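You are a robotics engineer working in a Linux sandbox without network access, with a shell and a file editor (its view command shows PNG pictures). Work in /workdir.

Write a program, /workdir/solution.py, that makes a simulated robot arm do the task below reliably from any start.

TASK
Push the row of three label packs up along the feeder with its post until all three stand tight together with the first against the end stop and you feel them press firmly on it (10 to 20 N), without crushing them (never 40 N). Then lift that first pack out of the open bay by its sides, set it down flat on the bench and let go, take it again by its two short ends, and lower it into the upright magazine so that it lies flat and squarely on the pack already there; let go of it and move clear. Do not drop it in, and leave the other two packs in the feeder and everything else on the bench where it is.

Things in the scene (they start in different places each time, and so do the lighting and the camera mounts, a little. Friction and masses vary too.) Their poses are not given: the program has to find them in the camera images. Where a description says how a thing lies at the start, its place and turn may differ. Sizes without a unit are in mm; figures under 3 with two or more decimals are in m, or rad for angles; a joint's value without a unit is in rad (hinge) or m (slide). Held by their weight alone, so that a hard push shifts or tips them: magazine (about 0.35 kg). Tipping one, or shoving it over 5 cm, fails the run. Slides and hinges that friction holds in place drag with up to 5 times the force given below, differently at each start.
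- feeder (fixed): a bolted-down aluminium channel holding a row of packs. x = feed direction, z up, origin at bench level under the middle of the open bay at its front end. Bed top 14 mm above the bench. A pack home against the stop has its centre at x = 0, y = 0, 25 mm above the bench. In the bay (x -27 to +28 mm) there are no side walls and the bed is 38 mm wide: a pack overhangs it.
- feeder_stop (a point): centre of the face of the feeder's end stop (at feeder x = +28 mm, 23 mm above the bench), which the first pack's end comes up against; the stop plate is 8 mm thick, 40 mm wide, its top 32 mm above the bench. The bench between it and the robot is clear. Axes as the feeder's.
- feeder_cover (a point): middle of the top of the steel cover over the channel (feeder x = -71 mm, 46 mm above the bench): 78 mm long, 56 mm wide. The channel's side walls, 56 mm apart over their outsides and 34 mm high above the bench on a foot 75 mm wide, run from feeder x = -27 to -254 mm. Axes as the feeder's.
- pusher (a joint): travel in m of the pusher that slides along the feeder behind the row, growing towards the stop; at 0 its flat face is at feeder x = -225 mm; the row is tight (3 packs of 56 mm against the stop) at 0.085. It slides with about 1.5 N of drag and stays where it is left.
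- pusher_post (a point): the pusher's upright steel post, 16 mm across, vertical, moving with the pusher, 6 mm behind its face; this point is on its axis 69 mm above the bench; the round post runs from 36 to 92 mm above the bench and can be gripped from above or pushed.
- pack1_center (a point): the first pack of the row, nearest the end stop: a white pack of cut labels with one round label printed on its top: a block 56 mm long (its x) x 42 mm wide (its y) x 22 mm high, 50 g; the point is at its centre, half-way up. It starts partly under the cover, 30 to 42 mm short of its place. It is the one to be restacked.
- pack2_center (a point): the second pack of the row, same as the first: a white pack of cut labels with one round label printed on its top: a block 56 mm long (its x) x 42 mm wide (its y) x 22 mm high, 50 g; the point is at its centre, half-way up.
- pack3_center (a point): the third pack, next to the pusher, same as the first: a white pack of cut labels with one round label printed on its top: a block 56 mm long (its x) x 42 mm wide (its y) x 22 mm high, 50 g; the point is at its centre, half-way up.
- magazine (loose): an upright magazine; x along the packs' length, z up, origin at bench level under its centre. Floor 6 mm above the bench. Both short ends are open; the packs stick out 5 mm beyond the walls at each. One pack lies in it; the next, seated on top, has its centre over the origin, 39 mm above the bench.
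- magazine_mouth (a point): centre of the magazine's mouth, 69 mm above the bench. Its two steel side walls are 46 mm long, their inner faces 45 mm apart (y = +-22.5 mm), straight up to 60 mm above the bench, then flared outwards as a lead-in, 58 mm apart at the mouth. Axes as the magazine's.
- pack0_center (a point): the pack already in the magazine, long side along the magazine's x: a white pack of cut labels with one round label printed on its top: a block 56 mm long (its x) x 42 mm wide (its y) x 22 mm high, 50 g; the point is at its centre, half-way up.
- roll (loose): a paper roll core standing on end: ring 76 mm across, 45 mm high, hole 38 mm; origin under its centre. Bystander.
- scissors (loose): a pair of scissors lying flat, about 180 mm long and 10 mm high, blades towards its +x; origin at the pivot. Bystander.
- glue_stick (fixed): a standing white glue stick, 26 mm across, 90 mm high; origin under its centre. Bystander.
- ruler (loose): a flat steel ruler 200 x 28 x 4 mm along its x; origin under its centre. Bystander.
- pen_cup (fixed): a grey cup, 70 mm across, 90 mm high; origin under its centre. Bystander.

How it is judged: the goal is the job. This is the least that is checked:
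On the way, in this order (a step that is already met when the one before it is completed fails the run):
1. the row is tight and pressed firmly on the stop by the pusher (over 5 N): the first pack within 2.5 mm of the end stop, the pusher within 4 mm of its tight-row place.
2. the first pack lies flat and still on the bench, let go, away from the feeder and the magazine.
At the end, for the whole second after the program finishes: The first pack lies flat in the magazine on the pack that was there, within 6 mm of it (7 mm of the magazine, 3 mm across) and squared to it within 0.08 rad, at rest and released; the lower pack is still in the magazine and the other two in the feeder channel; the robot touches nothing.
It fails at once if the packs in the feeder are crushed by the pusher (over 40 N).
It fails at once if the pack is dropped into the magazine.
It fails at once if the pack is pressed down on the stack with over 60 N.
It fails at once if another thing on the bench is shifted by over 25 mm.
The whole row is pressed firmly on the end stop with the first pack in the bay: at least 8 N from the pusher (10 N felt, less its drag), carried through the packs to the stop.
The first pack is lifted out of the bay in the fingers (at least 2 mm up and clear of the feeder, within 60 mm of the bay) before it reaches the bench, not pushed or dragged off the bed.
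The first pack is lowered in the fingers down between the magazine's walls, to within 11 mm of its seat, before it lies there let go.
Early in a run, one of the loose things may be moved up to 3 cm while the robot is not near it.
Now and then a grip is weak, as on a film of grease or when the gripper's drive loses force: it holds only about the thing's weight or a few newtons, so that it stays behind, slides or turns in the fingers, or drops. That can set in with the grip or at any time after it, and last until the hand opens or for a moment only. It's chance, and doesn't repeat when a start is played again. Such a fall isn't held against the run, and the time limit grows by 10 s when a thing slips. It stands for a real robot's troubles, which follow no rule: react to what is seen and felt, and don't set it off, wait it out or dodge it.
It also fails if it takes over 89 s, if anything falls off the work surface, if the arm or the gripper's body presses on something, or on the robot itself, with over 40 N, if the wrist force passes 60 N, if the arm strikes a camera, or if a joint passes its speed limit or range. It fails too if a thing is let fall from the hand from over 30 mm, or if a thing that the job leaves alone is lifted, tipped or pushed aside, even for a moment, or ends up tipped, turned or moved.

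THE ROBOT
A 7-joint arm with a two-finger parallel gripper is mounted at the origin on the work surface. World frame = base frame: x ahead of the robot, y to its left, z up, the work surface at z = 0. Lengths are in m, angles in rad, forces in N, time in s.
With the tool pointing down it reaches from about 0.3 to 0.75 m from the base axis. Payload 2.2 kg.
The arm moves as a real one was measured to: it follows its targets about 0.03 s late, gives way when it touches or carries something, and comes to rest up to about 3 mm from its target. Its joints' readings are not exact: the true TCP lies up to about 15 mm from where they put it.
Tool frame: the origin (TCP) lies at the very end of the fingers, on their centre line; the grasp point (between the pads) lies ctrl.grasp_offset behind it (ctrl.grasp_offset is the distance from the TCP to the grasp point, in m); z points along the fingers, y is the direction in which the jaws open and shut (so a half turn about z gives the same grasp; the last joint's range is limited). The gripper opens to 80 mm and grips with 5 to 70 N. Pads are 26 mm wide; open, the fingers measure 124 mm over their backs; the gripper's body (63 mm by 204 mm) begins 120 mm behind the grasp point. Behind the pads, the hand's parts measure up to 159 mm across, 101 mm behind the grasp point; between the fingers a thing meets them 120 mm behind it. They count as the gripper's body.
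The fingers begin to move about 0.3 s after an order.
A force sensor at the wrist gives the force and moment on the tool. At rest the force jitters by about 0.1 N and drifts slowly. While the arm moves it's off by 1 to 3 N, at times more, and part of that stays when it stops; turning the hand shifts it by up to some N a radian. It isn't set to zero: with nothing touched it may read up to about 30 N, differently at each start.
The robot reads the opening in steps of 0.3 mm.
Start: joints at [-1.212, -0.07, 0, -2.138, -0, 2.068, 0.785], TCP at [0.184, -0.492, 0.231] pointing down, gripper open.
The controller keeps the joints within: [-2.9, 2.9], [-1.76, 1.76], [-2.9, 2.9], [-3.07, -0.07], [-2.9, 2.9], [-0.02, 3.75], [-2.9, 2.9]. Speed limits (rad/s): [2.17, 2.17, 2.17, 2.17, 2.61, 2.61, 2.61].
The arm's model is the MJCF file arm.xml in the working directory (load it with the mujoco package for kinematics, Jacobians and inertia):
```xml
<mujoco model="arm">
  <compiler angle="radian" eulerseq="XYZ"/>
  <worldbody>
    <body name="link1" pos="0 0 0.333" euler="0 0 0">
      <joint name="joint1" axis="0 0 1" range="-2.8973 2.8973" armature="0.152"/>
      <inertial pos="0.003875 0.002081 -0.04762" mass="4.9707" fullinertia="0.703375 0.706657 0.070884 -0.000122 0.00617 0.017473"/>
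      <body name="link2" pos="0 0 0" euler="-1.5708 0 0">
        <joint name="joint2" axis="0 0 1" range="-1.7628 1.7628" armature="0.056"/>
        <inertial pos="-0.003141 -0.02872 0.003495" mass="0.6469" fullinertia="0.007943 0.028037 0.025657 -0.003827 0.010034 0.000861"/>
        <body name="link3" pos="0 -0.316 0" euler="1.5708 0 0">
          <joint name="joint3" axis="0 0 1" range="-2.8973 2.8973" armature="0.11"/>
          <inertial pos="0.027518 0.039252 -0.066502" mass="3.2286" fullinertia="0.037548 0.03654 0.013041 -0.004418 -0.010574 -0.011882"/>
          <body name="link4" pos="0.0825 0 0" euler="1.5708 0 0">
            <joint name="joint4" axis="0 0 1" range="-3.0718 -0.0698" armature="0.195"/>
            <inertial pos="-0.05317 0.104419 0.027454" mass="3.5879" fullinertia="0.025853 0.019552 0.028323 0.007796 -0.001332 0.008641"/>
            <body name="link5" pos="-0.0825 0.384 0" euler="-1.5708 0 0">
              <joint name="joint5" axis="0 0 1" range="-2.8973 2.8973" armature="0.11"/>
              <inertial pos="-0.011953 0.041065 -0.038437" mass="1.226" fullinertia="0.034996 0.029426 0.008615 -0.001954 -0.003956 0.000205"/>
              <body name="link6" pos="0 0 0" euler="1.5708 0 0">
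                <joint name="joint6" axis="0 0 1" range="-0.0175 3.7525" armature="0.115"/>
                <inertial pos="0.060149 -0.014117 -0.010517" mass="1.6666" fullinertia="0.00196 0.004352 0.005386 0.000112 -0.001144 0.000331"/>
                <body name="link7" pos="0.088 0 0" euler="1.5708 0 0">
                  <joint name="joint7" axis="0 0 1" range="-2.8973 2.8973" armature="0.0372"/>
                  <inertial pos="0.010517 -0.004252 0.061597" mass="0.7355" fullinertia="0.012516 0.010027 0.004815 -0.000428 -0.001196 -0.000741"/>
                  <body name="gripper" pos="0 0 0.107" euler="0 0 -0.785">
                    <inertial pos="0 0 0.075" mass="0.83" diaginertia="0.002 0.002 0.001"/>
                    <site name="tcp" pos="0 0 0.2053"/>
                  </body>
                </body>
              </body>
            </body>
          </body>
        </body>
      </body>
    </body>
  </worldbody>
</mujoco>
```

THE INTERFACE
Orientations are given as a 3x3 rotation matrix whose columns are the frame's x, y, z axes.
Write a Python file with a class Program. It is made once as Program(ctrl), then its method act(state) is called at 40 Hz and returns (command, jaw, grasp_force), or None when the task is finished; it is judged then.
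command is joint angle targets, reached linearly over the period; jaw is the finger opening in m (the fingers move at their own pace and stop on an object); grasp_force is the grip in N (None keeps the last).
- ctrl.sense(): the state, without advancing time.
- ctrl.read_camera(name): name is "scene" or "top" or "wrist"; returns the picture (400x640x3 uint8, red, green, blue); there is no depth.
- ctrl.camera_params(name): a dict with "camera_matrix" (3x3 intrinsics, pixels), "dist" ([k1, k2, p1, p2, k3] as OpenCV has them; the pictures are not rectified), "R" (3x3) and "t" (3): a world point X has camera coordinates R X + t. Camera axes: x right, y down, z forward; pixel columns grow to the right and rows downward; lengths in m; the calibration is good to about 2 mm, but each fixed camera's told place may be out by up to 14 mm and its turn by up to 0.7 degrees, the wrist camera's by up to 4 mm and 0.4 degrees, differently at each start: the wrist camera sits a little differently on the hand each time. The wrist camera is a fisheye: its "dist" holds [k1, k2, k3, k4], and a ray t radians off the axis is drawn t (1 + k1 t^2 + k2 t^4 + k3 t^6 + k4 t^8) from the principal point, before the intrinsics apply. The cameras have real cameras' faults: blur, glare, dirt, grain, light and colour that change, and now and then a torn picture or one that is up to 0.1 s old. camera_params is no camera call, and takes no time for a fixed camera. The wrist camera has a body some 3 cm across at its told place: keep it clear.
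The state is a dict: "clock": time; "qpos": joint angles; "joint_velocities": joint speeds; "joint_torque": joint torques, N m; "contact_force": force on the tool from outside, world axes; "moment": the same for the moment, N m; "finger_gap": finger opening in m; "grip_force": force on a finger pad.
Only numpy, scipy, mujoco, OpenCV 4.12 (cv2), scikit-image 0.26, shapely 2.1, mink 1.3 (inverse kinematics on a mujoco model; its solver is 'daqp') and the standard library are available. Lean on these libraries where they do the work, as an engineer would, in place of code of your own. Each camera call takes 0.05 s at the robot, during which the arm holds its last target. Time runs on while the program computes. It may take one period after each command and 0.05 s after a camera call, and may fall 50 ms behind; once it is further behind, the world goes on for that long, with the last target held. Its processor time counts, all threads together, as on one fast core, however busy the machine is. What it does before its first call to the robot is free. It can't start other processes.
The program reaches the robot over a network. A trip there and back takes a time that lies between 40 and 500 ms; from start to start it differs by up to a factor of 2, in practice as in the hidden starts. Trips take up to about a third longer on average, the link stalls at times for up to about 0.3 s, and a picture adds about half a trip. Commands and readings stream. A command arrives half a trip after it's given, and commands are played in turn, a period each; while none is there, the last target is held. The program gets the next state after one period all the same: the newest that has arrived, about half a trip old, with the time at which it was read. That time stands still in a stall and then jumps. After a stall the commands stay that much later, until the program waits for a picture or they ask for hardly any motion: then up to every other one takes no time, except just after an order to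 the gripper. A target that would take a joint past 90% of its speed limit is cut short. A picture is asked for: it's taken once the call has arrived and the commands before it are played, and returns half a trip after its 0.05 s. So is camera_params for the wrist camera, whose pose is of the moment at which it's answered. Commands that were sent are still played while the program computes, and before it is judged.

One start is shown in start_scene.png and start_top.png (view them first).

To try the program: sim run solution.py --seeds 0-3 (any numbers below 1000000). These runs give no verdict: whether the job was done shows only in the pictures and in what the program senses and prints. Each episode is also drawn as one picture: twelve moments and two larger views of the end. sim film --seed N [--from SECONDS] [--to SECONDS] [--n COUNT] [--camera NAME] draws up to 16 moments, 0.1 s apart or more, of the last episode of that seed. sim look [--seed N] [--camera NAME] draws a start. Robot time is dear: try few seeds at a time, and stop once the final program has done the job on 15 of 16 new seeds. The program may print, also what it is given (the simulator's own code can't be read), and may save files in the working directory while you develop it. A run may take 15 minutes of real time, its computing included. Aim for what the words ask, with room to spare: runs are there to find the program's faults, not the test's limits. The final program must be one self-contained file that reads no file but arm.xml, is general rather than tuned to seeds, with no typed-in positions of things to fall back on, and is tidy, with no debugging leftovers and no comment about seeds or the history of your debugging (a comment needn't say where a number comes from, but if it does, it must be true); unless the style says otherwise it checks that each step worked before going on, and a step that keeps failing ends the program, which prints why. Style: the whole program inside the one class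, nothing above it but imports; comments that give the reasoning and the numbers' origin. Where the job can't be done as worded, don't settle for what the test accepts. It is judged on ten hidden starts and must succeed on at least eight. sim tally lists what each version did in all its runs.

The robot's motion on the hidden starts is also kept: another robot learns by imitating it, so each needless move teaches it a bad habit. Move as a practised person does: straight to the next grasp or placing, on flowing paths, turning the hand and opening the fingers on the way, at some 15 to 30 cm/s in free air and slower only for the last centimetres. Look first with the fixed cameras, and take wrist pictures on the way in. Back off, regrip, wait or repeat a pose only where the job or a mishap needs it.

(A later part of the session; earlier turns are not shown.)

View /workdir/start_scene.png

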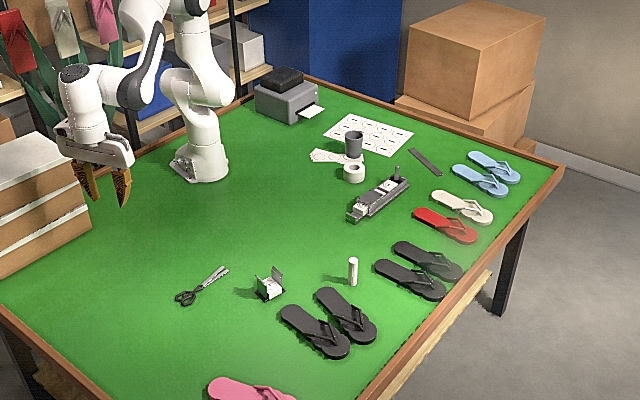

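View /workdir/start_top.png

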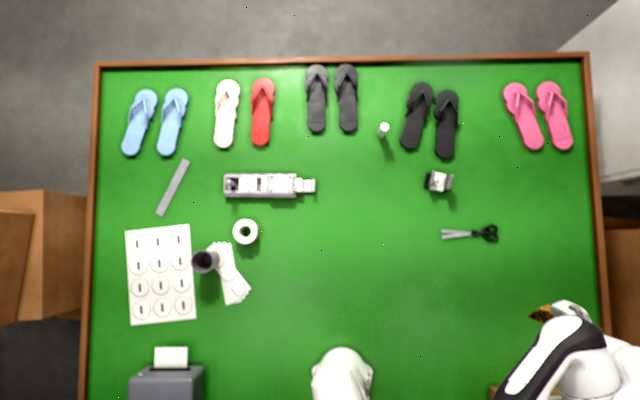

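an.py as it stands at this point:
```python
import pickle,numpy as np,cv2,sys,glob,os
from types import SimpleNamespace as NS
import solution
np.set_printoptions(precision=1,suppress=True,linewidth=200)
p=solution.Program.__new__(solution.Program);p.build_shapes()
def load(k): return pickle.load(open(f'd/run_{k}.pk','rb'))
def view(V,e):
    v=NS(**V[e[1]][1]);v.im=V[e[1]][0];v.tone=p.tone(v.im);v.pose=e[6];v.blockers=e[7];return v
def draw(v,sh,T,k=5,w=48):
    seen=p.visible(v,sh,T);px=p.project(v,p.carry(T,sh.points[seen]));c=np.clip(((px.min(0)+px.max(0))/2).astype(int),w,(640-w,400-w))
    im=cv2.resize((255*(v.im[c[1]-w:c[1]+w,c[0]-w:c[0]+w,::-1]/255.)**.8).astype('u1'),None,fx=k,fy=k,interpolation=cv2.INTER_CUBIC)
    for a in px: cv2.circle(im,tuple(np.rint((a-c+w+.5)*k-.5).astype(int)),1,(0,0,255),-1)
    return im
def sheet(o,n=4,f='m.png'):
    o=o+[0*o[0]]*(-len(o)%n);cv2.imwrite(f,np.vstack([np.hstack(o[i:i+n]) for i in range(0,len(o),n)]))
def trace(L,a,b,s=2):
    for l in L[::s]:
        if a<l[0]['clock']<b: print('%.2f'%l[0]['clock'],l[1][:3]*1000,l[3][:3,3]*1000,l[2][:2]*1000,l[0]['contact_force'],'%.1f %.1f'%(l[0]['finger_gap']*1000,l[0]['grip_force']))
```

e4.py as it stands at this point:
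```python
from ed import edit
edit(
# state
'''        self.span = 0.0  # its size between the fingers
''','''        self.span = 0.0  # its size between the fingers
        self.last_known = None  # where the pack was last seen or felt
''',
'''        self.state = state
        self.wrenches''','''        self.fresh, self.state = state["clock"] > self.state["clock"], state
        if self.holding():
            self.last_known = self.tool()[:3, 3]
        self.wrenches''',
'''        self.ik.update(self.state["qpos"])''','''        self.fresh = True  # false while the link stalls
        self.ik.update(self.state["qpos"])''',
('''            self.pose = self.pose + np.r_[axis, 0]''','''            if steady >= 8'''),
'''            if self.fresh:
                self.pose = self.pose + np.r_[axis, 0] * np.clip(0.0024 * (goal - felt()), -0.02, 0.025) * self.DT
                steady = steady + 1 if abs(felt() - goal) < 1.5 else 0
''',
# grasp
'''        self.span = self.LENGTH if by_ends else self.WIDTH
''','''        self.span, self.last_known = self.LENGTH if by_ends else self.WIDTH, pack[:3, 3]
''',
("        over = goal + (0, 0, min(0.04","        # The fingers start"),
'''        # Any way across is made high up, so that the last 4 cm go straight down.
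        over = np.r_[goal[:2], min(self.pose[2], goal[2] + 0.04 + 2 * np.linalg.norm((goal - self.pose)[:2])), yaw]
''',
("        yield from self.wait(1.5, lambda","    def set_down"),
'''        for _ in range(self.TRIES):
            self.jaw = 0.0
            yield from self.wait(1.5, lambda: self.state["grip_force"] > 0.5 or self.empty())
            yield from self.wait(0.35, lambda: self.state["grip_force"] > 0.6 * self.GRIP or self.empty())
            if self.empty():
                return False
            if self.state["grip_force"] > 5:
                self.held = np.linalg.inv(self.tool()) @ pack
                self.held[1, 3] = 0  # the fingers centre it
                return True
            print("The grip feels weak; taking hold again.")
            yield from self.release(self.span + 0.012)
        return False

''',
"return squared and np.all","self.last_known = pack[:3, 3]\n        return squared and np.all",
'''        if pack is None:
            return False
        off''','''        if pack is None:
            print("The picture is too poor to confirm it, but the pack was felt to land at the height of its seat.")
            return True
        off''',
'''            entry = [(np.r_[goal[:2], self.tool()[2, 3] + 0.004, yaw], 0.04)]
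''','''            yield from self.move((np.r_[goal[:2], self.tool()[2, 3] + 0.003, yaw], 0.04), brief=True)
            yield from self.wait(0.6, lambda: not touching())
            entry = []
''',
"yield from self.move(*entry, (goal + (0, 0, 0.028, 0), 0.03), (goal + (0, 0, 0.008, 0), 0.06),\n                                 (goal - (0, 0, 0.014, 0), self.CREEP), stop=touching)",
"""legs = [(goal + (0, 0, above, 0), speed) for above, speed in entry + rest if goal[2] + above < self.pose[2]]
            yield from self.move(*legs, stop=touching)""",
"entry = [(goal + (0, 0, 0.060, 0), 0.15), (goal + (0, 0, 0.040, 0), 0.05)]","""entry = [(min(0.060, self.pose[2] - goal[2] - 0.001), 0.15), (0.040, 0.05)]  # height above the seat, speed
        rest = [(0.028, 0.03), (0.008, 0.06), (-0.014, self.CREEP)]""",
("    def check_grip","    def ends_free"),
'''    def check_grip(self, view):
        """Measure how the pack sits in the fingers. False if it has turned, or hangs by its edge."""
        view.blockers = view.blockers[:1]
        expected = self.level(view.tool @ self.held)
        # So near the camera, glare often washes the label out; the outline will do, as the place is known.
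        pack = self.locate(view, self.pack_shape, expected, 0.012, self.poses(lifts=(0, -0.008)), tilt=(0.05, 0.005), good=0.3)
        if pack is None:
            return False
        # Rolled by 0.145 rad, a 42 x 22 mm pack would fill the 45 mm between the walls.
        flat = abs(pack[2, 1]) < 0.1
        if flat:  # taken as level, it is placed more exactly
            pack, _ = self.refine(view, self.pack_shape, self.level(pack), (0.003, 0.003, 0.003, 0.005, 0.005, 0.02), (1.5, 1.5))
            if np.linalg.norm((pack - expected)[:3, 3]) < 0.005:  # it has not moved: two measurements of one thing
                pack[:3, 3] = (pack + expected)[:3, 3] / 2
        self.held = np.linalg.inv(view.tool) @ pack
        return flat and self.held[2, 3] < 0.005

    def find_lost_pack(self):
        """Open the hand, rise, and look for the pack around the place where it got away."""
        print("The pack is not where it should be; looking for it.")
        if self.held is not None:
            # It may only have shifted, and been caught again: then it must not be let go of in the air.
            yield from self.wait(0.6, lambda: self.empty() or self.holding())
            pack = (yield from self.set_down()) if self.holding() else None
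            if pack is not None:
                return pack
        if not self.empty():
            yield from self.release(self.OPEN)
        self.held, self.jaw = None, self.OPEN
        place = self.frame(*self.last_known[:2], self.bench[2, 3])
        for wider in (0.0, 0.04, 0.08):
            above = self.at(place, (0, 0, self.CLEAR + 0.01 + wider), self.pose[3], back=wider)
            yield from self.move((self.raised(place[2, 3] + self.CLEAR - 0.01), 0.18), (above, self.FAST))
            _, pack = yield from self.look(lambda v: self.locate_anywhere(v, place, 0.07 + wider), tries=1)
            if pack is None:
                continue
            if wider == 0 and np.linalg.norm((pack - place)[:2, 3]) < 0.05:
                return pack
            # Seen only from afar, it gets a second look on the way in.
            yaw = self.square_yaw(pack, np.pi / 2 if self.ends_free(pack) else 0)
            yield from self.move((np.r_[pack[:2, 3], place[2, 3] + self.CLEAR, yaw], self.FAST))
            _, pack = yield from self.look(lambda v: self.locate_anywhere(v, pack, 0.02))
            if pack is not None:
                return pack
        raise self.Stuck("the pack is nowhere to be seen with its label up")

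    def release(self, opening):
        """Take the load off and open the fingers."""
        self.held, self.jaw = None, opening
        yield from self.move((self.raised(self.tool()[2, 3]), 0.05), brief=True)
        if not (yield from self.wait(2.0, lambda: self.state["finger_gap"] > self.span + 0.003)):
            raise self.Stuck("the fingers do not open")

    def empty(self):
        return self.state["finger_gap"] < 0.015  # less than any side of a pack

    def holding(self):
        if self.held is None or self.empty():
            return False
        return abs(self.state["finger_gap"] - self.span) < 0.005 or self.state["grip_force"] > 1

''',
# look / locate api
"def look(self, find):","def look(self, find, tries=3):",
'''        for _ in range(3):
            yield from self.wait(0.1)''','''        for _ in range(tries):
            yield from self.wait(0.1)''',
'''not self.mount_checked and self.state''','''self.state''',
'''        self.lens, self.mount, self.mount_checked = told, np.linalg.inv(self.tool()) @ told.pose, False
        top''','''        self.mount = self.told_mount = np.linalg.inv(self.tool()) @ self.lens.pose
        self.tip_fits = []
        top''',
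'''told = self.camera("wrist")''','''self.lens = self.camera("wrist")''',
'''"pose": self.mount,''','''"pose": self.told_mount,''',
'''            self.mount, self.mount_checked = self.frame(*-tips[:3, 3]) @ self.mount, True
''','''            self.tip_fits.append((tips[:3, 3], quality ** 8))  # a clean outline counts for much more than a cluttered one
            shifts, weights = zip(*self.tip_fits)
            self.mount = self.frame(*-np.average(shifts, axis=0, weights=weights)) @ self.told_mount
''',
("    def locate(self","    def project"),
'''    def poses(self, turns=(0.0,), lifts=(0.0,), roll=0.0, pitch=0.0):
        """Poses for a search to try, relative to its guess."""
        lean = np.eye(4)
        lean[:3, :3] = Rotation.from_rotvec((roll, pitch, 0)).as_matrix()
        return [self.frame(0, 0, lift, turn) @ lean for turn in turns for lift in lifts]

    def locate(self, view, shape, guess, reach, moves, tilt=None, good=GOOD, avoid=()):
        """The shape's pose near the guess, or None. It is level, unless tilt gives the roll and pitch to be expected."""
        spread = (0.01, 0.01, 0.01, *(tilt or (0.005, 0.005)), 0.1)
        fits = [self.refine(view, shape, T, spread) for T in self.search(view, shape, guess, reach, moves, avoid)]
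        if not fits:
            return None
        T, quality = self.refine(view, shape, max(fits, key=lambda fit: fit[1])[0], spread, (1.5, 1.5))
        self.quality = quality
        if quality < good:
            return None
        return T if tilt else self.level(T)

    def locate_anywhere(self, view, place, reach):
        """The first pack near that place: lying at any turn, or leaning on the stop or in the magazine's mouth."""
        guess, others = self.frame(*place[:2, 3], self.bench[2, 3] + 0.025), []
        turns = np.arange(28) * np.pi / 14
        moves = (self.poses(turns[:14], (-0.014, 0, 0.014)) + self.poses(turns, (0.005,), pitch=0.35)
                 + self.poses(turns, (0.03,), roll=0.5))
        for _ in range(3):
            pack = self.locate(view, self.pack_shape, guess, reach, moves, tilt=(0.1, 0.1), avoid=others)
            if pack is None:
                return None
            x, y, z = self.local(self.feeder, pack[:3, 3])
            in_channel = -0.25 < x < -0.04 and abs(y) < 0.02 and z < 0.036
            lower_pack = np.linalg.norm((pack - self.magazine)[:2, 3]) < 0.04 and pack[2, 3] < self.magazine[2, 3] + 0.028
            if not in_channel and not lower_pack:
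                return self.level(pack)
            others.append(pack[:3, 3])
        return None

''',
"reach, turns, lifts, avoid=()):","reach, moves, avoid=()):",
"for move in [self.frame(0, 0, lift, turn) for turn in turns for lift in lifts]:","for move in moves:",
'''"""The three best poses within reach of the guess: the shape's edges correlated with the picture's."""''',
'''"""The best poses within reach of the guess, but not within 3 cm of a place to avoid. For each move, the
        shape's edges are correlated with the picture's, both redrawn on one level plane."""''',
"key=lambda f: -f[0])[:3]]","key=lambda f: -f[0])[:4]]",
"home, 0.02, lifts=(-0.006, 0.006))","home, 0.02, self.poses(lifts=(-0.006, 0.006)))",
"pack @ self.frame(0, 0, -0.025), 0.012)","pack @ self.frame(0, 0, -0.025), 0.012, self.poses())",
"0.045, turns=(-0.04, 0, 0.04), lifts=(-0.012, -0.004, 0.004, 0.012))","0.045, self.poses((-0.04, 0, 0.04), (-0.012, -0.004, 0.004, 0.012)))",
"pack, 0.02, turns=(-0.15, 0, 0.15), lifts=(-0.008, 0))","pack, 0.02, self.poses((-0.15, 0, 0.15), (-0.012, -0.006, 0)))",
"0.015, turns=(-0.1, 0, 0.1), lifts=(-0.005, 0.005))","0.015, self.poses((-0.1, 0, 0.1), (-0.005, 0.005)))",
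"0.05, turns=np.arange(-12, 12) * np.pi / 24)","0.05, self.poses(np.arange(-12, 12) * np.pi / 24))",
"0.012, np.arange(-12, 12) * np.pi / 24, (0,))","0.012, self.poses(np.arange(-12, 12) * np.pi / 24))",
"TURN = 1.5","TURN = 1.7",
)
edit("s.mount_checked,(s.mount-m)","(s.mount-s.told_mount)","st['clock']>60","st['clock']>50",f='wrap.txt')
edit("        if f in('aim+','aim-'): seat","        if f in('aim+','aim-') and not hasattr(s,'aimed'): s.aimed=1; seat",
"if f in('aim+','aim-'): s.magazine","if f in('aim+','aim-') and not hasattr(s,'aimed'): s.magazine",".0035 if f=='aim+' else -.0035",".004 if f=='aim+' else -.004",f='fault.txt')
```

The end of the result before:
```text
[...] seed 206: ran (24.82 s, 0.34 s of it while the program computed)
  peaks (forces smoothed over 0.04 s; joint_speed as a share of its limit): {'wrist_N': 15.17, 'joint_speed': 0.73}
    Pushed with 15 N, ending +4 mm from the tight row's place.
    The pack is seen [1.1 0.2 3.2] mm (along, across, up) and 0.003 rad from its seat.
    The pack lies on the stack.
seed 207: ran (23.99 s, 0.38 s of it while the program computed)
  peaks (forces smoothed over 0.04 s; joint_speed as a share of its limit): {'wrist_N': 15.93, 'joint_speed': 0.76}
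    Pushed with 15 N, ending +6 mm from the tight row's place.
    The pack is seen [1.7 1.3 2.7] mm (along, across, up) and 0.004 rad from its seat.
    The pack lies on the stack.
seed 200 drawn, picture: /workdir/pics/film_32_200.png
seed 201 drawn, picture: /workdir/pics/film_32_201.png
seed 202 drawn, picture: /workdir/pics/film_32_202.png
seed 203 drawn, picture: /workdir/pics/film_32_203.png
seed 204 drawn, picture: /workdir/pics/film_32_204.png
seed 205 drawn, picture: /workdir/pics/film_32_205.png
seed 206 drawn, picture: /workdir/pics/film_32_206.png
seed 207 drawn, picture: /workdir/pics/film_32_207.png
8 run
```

```bash
cd /workdir; sim run solution.py --seeds 208-215 | grep -v "printed\|drawn"; python - <<'E'
import cv2,glob,numpy as np
w=[];t=[]
for s in range(200,216):
    im=cv2.imread(sorted(glob.glob(f'pics/film_*_{s}.png'))[-1]);w.append(cv2.putText(cv2.resize(im[855:955,260:360],None,fx=2.4,fy=2.4,interpolation=cv2.INTER_CUBIC),str(s),(3,18),0,.6,(0,255,255),2));t.append(im[780:1010,700:1180])
cv2.imwrite('m.png',np.vstack([np.hstack(w[:8]),np.hstack(w[8:])]+[np.hstack(t[i:i+4]) for i in range(0,16,4)]))
E
sim film --seed 200 --from 10 --to 24 --n 16 --camera wrist; sim film --seed 203 --from 10 --to 25 --n 16 --camera wrist
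```

View /workdir/m.png

```text
seed 208: ran (25.57 s, 0.36 s of it while the program computed)
  peaks (forces smoothed over 0.04 s; joint_speed as a share of its limit): {'wrist_N': 19.4, 'joint_speed': 0.73}
    Pushed with 17 N, ending -1 mm from the tight row's place.
    The pack is seen [1.  0.9 1.3] mm (along, across, up) and 0.004 rad from its seat.
    The pack lies on the stack.
seed 209: ran (24.0 s, 0.42 s of it while the program computed)
  peaks (forces smoothed over 0.04 s; joint_speed as a share of its limit): {'wrist_N': 17.06, 'joint_speed': 0.74}
    Pushed with 15 N, ending +1 mm from the tight row's place.
    The pack is seen [1.9 2.9 6. ] mm (along, across, up) and 0.002 rad from its seat.
    The pack lies on the stack.
seed 210: ran (24.42 s, 0.38 s of it while the program computed)
  peaks (forces smoothed over 0.04 s; joint_speed as a share of its limit): {'wrist_N': 16.28, 'joint_speed': 0.74}
    Pushed with 15 N, ending +4 mm from the tight row's place.
    The pack is seen [1.2 0.7 2.1] mm (along, across, up) and 0.005 rad from its seat.
    The pack lies on the stack.
seed 211: ran (25.96 s, 0.36 s of it while the program computed)
  peaks (forces smoothed over 0.04 s; joint_speed as a share of its limit): {'wrist_N': 16.22, 'joint_speed': 0.73}
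    Pushed with 15 N, ending +4 mm from the tight row's place.
    The pack is seen [0.8 0.2 2.3] mm (along, across, up) and 0.004 rad from its seat.
    The pack lies on the stack.
seed 212: ran (24.76 s, 0.36 s of it while the program computed)
  peaks (forces smoothed over 0.04 s; joint_speed as a share of its limit): {'wrist_N': 16.11, 'joint_speed': 0.73}
    Pushed with 15 N, ending +2 mm from the tight row's place.
    The pack is seen [1.2 0.7 2.2] mm (along, across, up) and 0.002 rad from its seat.
    The pack lies on the stack.
seed 213: ran (24.43 s, 0.35 s of it while the program computed)
  peaks (forces smoothed over 0.04 s; joint_speed as a share of its limit): {'wrist_N': 18.94, 'joint_speed': 0.74}
    Pushed with 17 N, ending +5 mm from the tight row's place.
    The pack is seen [1.7 2.1 2.1] mm (along, across, up) and 0.006 rad from its seat.
    The pack lies on the stack.
seed 214: ran (58.02 s, 1.18 s of it while the program computed)
  peaks (forces smoothed over 0.04 s; joint_speed as a share of its limit): {'wrist_N': 18.2, 'joint_speed': 0.75}
    Pushed with 17 N, ending +5 mm from the tight row's place.
    The pack is not where it should be; looking for it.
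    The pack is not where it should be; looking for it.
    The pack is not where it should be; looking for it.
    Stopped: the pack keeps getting away.
seed 215: ran (24.07 s, 0.48 s of it while the program computed)
  peaks (forces smoothed over 0.04 s; joint_speed as a share of its limit): {'wrist_N': 15.55, 'joint_speed': 0.74}
    Pushed with 15 N, ending +2 mm from the tight row's place.
    The pack is seen [1.4 0.1 0.9] mm (along, across, up) and 0.010 rad from its seat.
    The pack lies on the stack.
8 run
picture: /workdir/pics/part_1_200.png
picture: /workdir/pics/part_2_203.png
```

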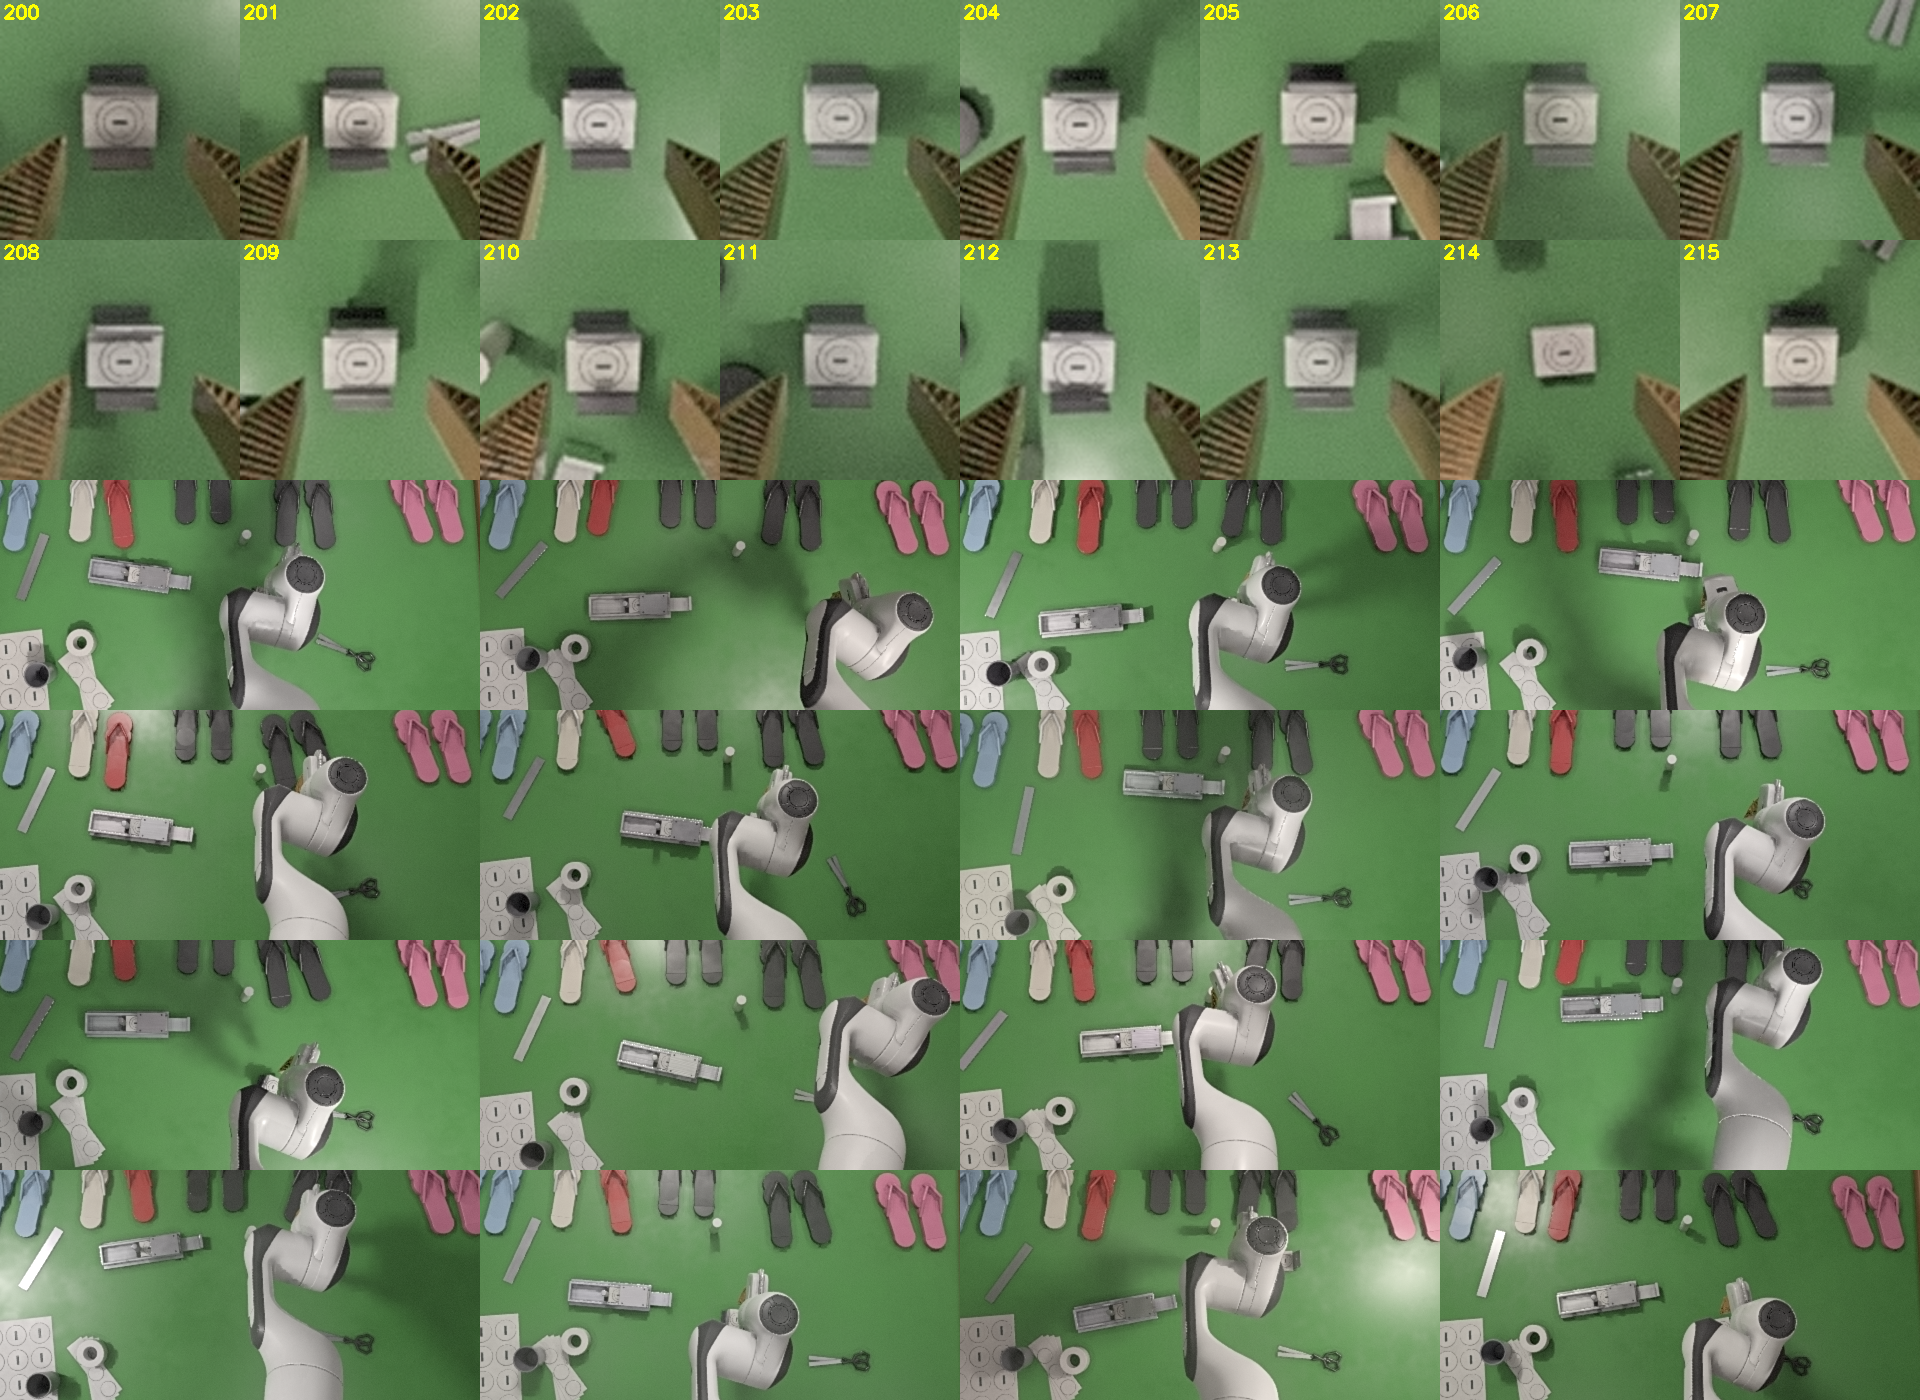

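```bash
cd /workdir; cat solution.py wrap.txt | sed "s/st\['clock'\]>50/st['clock']>27/" > dev.py; sim film --seed 214 --from 12 --to 57 --n 16 --camera wrist; cp pics/part_*_214.png m2.png; sim run dev.py --seeds 214
```

View /workdir/m2.png

```text
picture: /workdir/pics/part_3_214.png
seed 214: ran (25.37 s, 0.33 s of it while the program computed)
  peaks (forces smoothed over 0.04 s; joint_speed as a share of its limit): {'wrist_N': 18.15, 'joint_speed': 0.75}
  printed:
    3.8 mount [-1.1 -0.4 -1.1]
    3.8 feeder_shape 0.53 [497.2  67.7   9.7] -78.1 d [-21.9  11.6   9.7] roll 0.00 cpu 0.16
    Pushed with 17 N, ending +5 mm from the tight row's place.
    7.4 == push True Fmax [ 3.9 11.1  1.9] [-2.5 -8.1 -3.3] gap 80.3 grip 9
    9.6 mount [-1.3 -0.6 -0.9]
    9.6 pack_shape 0.54 [500.1  60.9  36.3] -78.1 d [7.3 1.5 1.6] roll 0.00 cpu 0.02
    9.6 feeder_shape 0.63 [501.4  62.9   3.9] -78.1 d [-1.8  1.6 -7.4] roll 0.00 cpu 0.02
    11.3 == grasp True Fmax [0.8 1.3 1.5] [-1.6 -0.4 -1.4] gap 39.3 grip 25
    13.4 release at [549.2 -63.8  17. ] bench z 11.3 mag z 11.3 [ 0.1  0.  -5.4]
    15.9 mount [-0.9 -0.6 -0.9]
    15.9 pack_shape 0.58 [553.5 -61.8  19.4] -129.0 d [-4.2  2.1 -3. ] roll 0.00 cpu 0.07
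    15.9 == set_down T Fmax [0.8 2.3 9.1] [-9.8 -4.5 -6.9] gap 79.9 grip 0
    17.4 == grasp True Fmax [0.3 0.9 0.7] [-1.2 -0.7 -1.2] gap 53.6 grip 22
    19.0 magazine_shape 0.71 [ 630.8 -275.3    4.6] 3.2 d [ 7.9 -4.6 -6.7] roll 0.00 cpu 0.16
    19.0 pack_shape 0.42 [ 624.7 -208.5  118. ] 179.7 d [-1.5 -1.3 -2.9] roll -0.03 cpu 0.03
    19.0 held [-1.4 -0.6 -3.4] goal z 40.1
    The pack touches the lead-in; easing it over.
    20.5 CATCH [ 630.4 -276.9   74. ]
    22.4 == lower True Fmax [0.9 1.5 6.9] [-1.5 -1.7 -0.4] gap 53.6 grip 25
    22.4 release at [ 630.6 -278.2   42.3] bench z 11.3 mag z 4.6 [-1.4 -0.6 -3.4]
    24.0 stacked_shape 0.68 [ 632.4 -278.8   53.1] 3.5 d [ 1.4 -3.5  9.6] roll 0.00 cpu 0.07
    The pack is seen [1.4 3.5 9.6] mm (along, across, up) and 0.004 rad from its seat.
    24.0 == stack True Fmax [2.5 6.  9.1] [-1.5 -0.2 -3.6] gap 74.1 grip 0
    The pack lies on the stack.
    24.0 saved 423160
seed 214 drawn, picture: /workdir/pics/film_41_214.png
1 run
```

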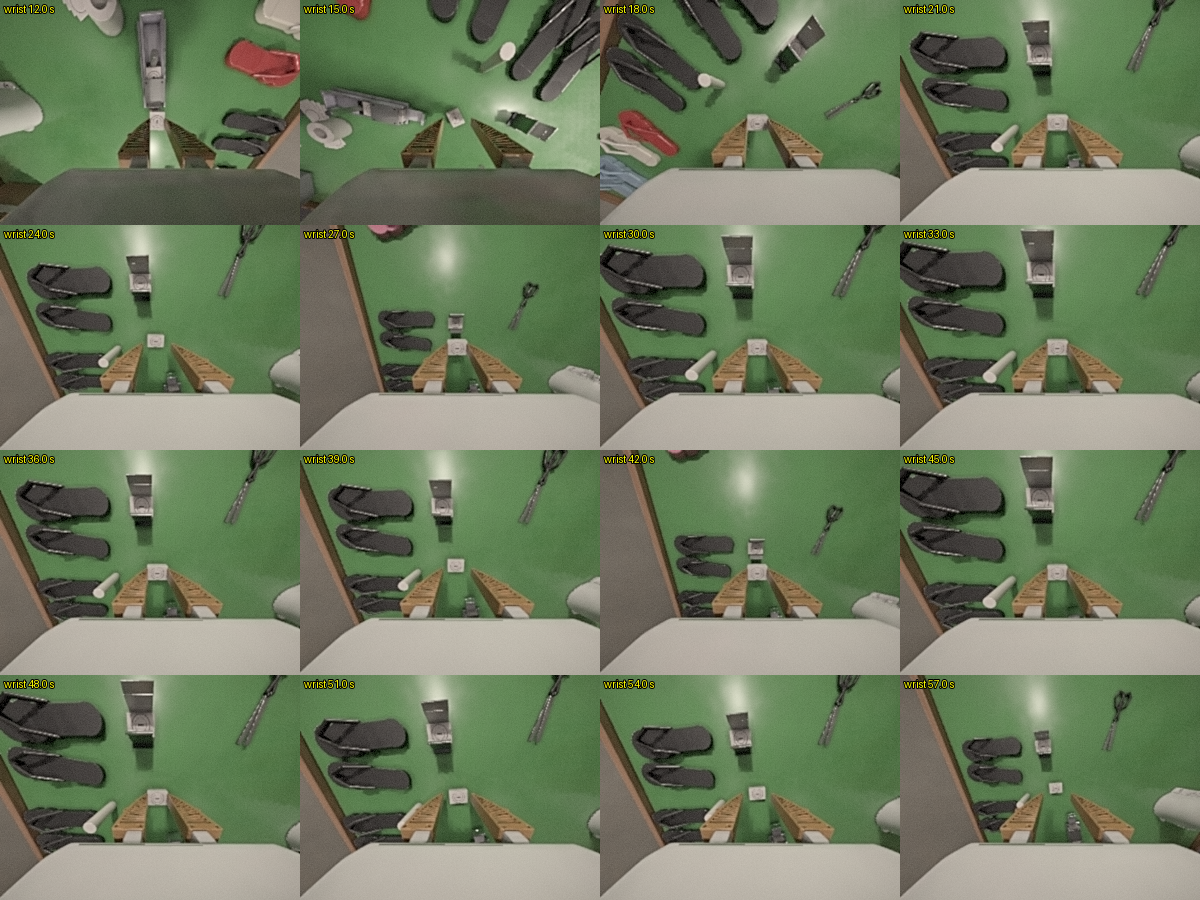

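```bash
cd /workdir; python - <<'E'
from an import *
L,V,E=load(423160);o=[]
for e in E[1:]:
    v=view(V,e);o.append(draw(v,getattr(p,e[0]),e[5]))
o.append(cv2.resize(V[2][0][...,::-1],(480,480)))
sheet(o)
E
```

View /workdir/m.png

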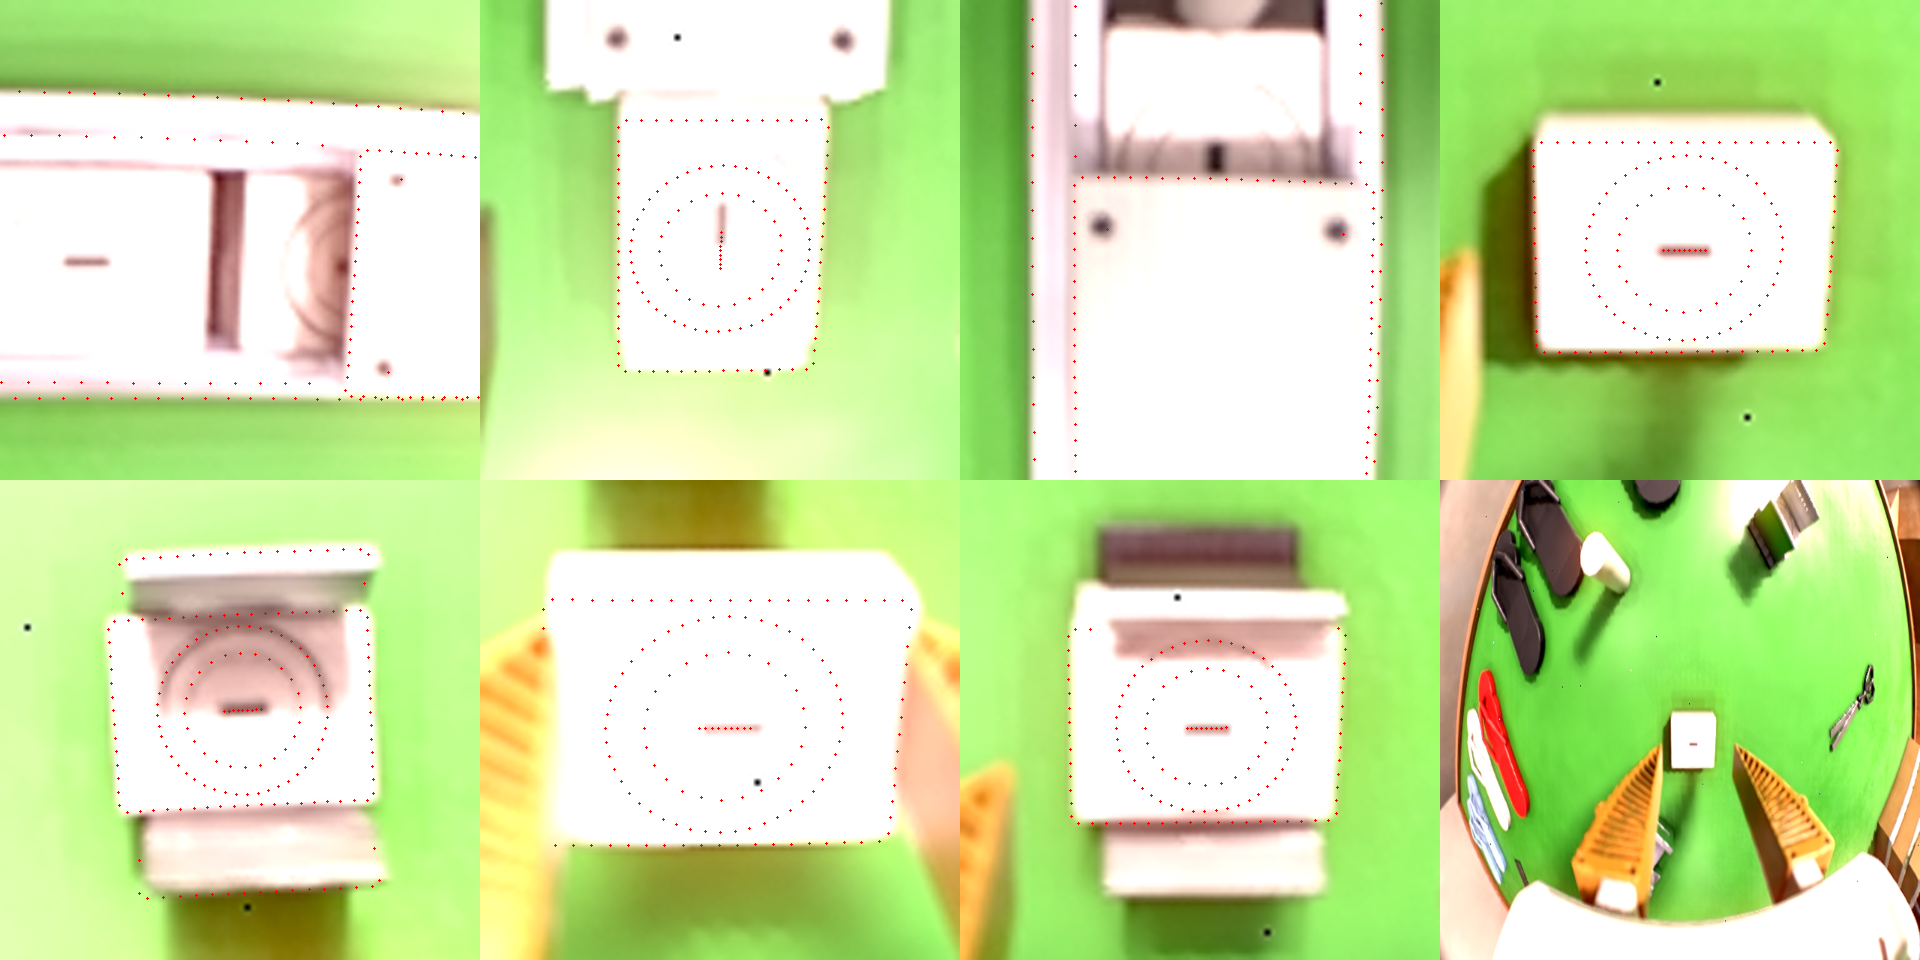

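```bash
cd /workdir; python -c "
import cv2,numpy as np
cv2.imwrite('m.png',np.hstack([cv2.imread('pics/part_1_200.png'),cv2.imread('pics/part_2_203.png')]))"; sim tally; grep -n -i "seed\|dbg\|debug\|pickle\|open(" solution.py; wc -l solution.py
```

View /workdir/m.png

```text
version 1, probe.py: 2 runs, on seeds 1-2; peak wrist force 0 N, highest fall 0 mm, largest shift of a thing to be left alone 0 mm
version 2, ex.py: 3 runs, on seeds 1-3; peak wrist force 4 N, highest fall 0 mm, largest shift of a thing to be left alone 0 mm
version 3, dev.py: 2 runs, on seeds 1-2; peak wrist force 19 N, highest fall 1 mm, largest shift of a thing to be left alone 0 mm
version 4, dev.py: 9 runs, on seeds 2-10; peak wrist force 19 N, highest fall 1 mm, largest shift of a thing to be left alone 0 mm
version 5, devf.py: 6 runs, on seeds 5-10; peak wrist force 19 N, highest fall 20 mm, largest shift of a thing to be left alone 0 mm
version 6, devf.py: 2 runs, on seeds 9-10; peak wrist force 19 N, highest fall 1 mm, largest shift of a thing to be left alone 0 mm
version 7, solution.py as it stands: 16 runs, on seeds 200-215; peak wrist force 21 N, highest fall 1 mm, largest shift of a thing to be left alone 0 mm
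version 8, dev.py: 1 runs, on seeds 214; peak wrist force 18 N, highest fall 0 mm, largest shift of a thing to be left alone 0 mm
899 solution.py
```

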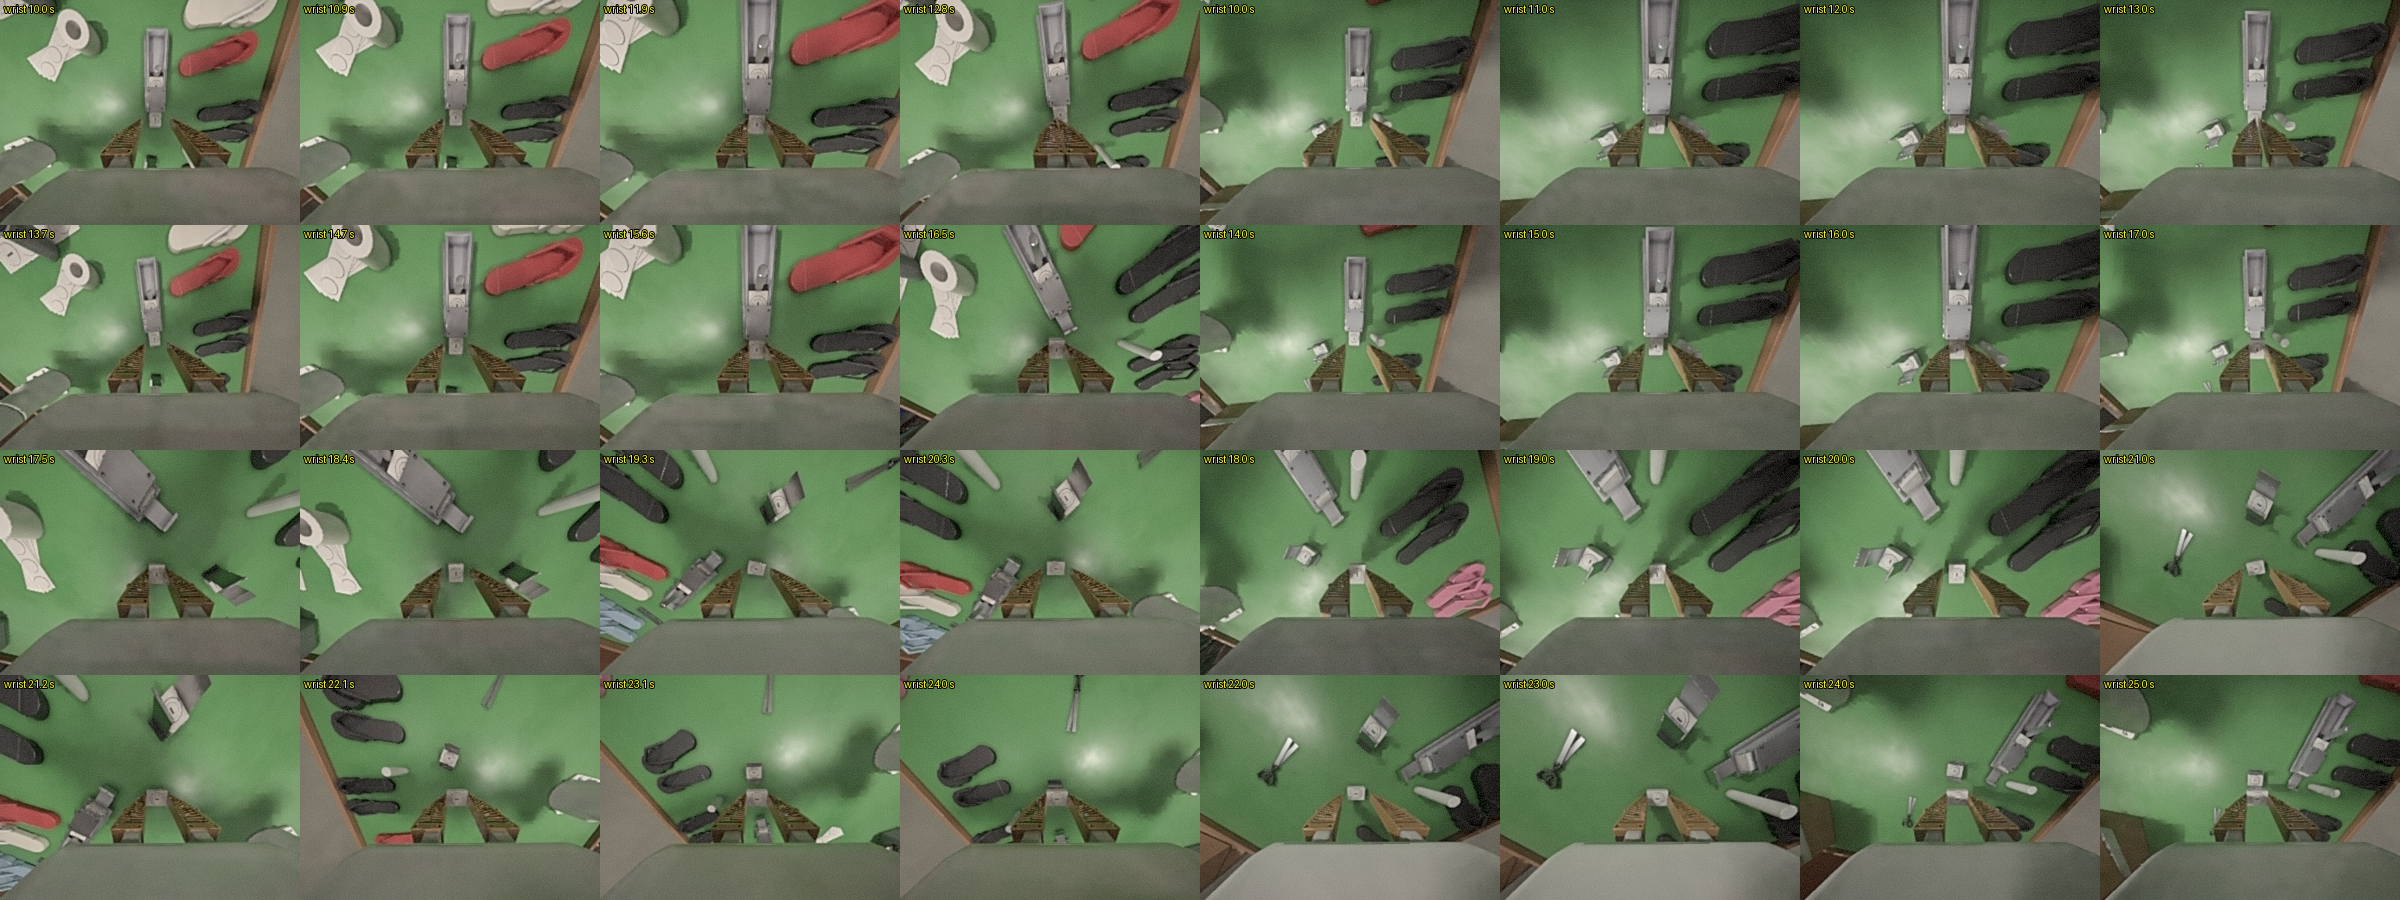

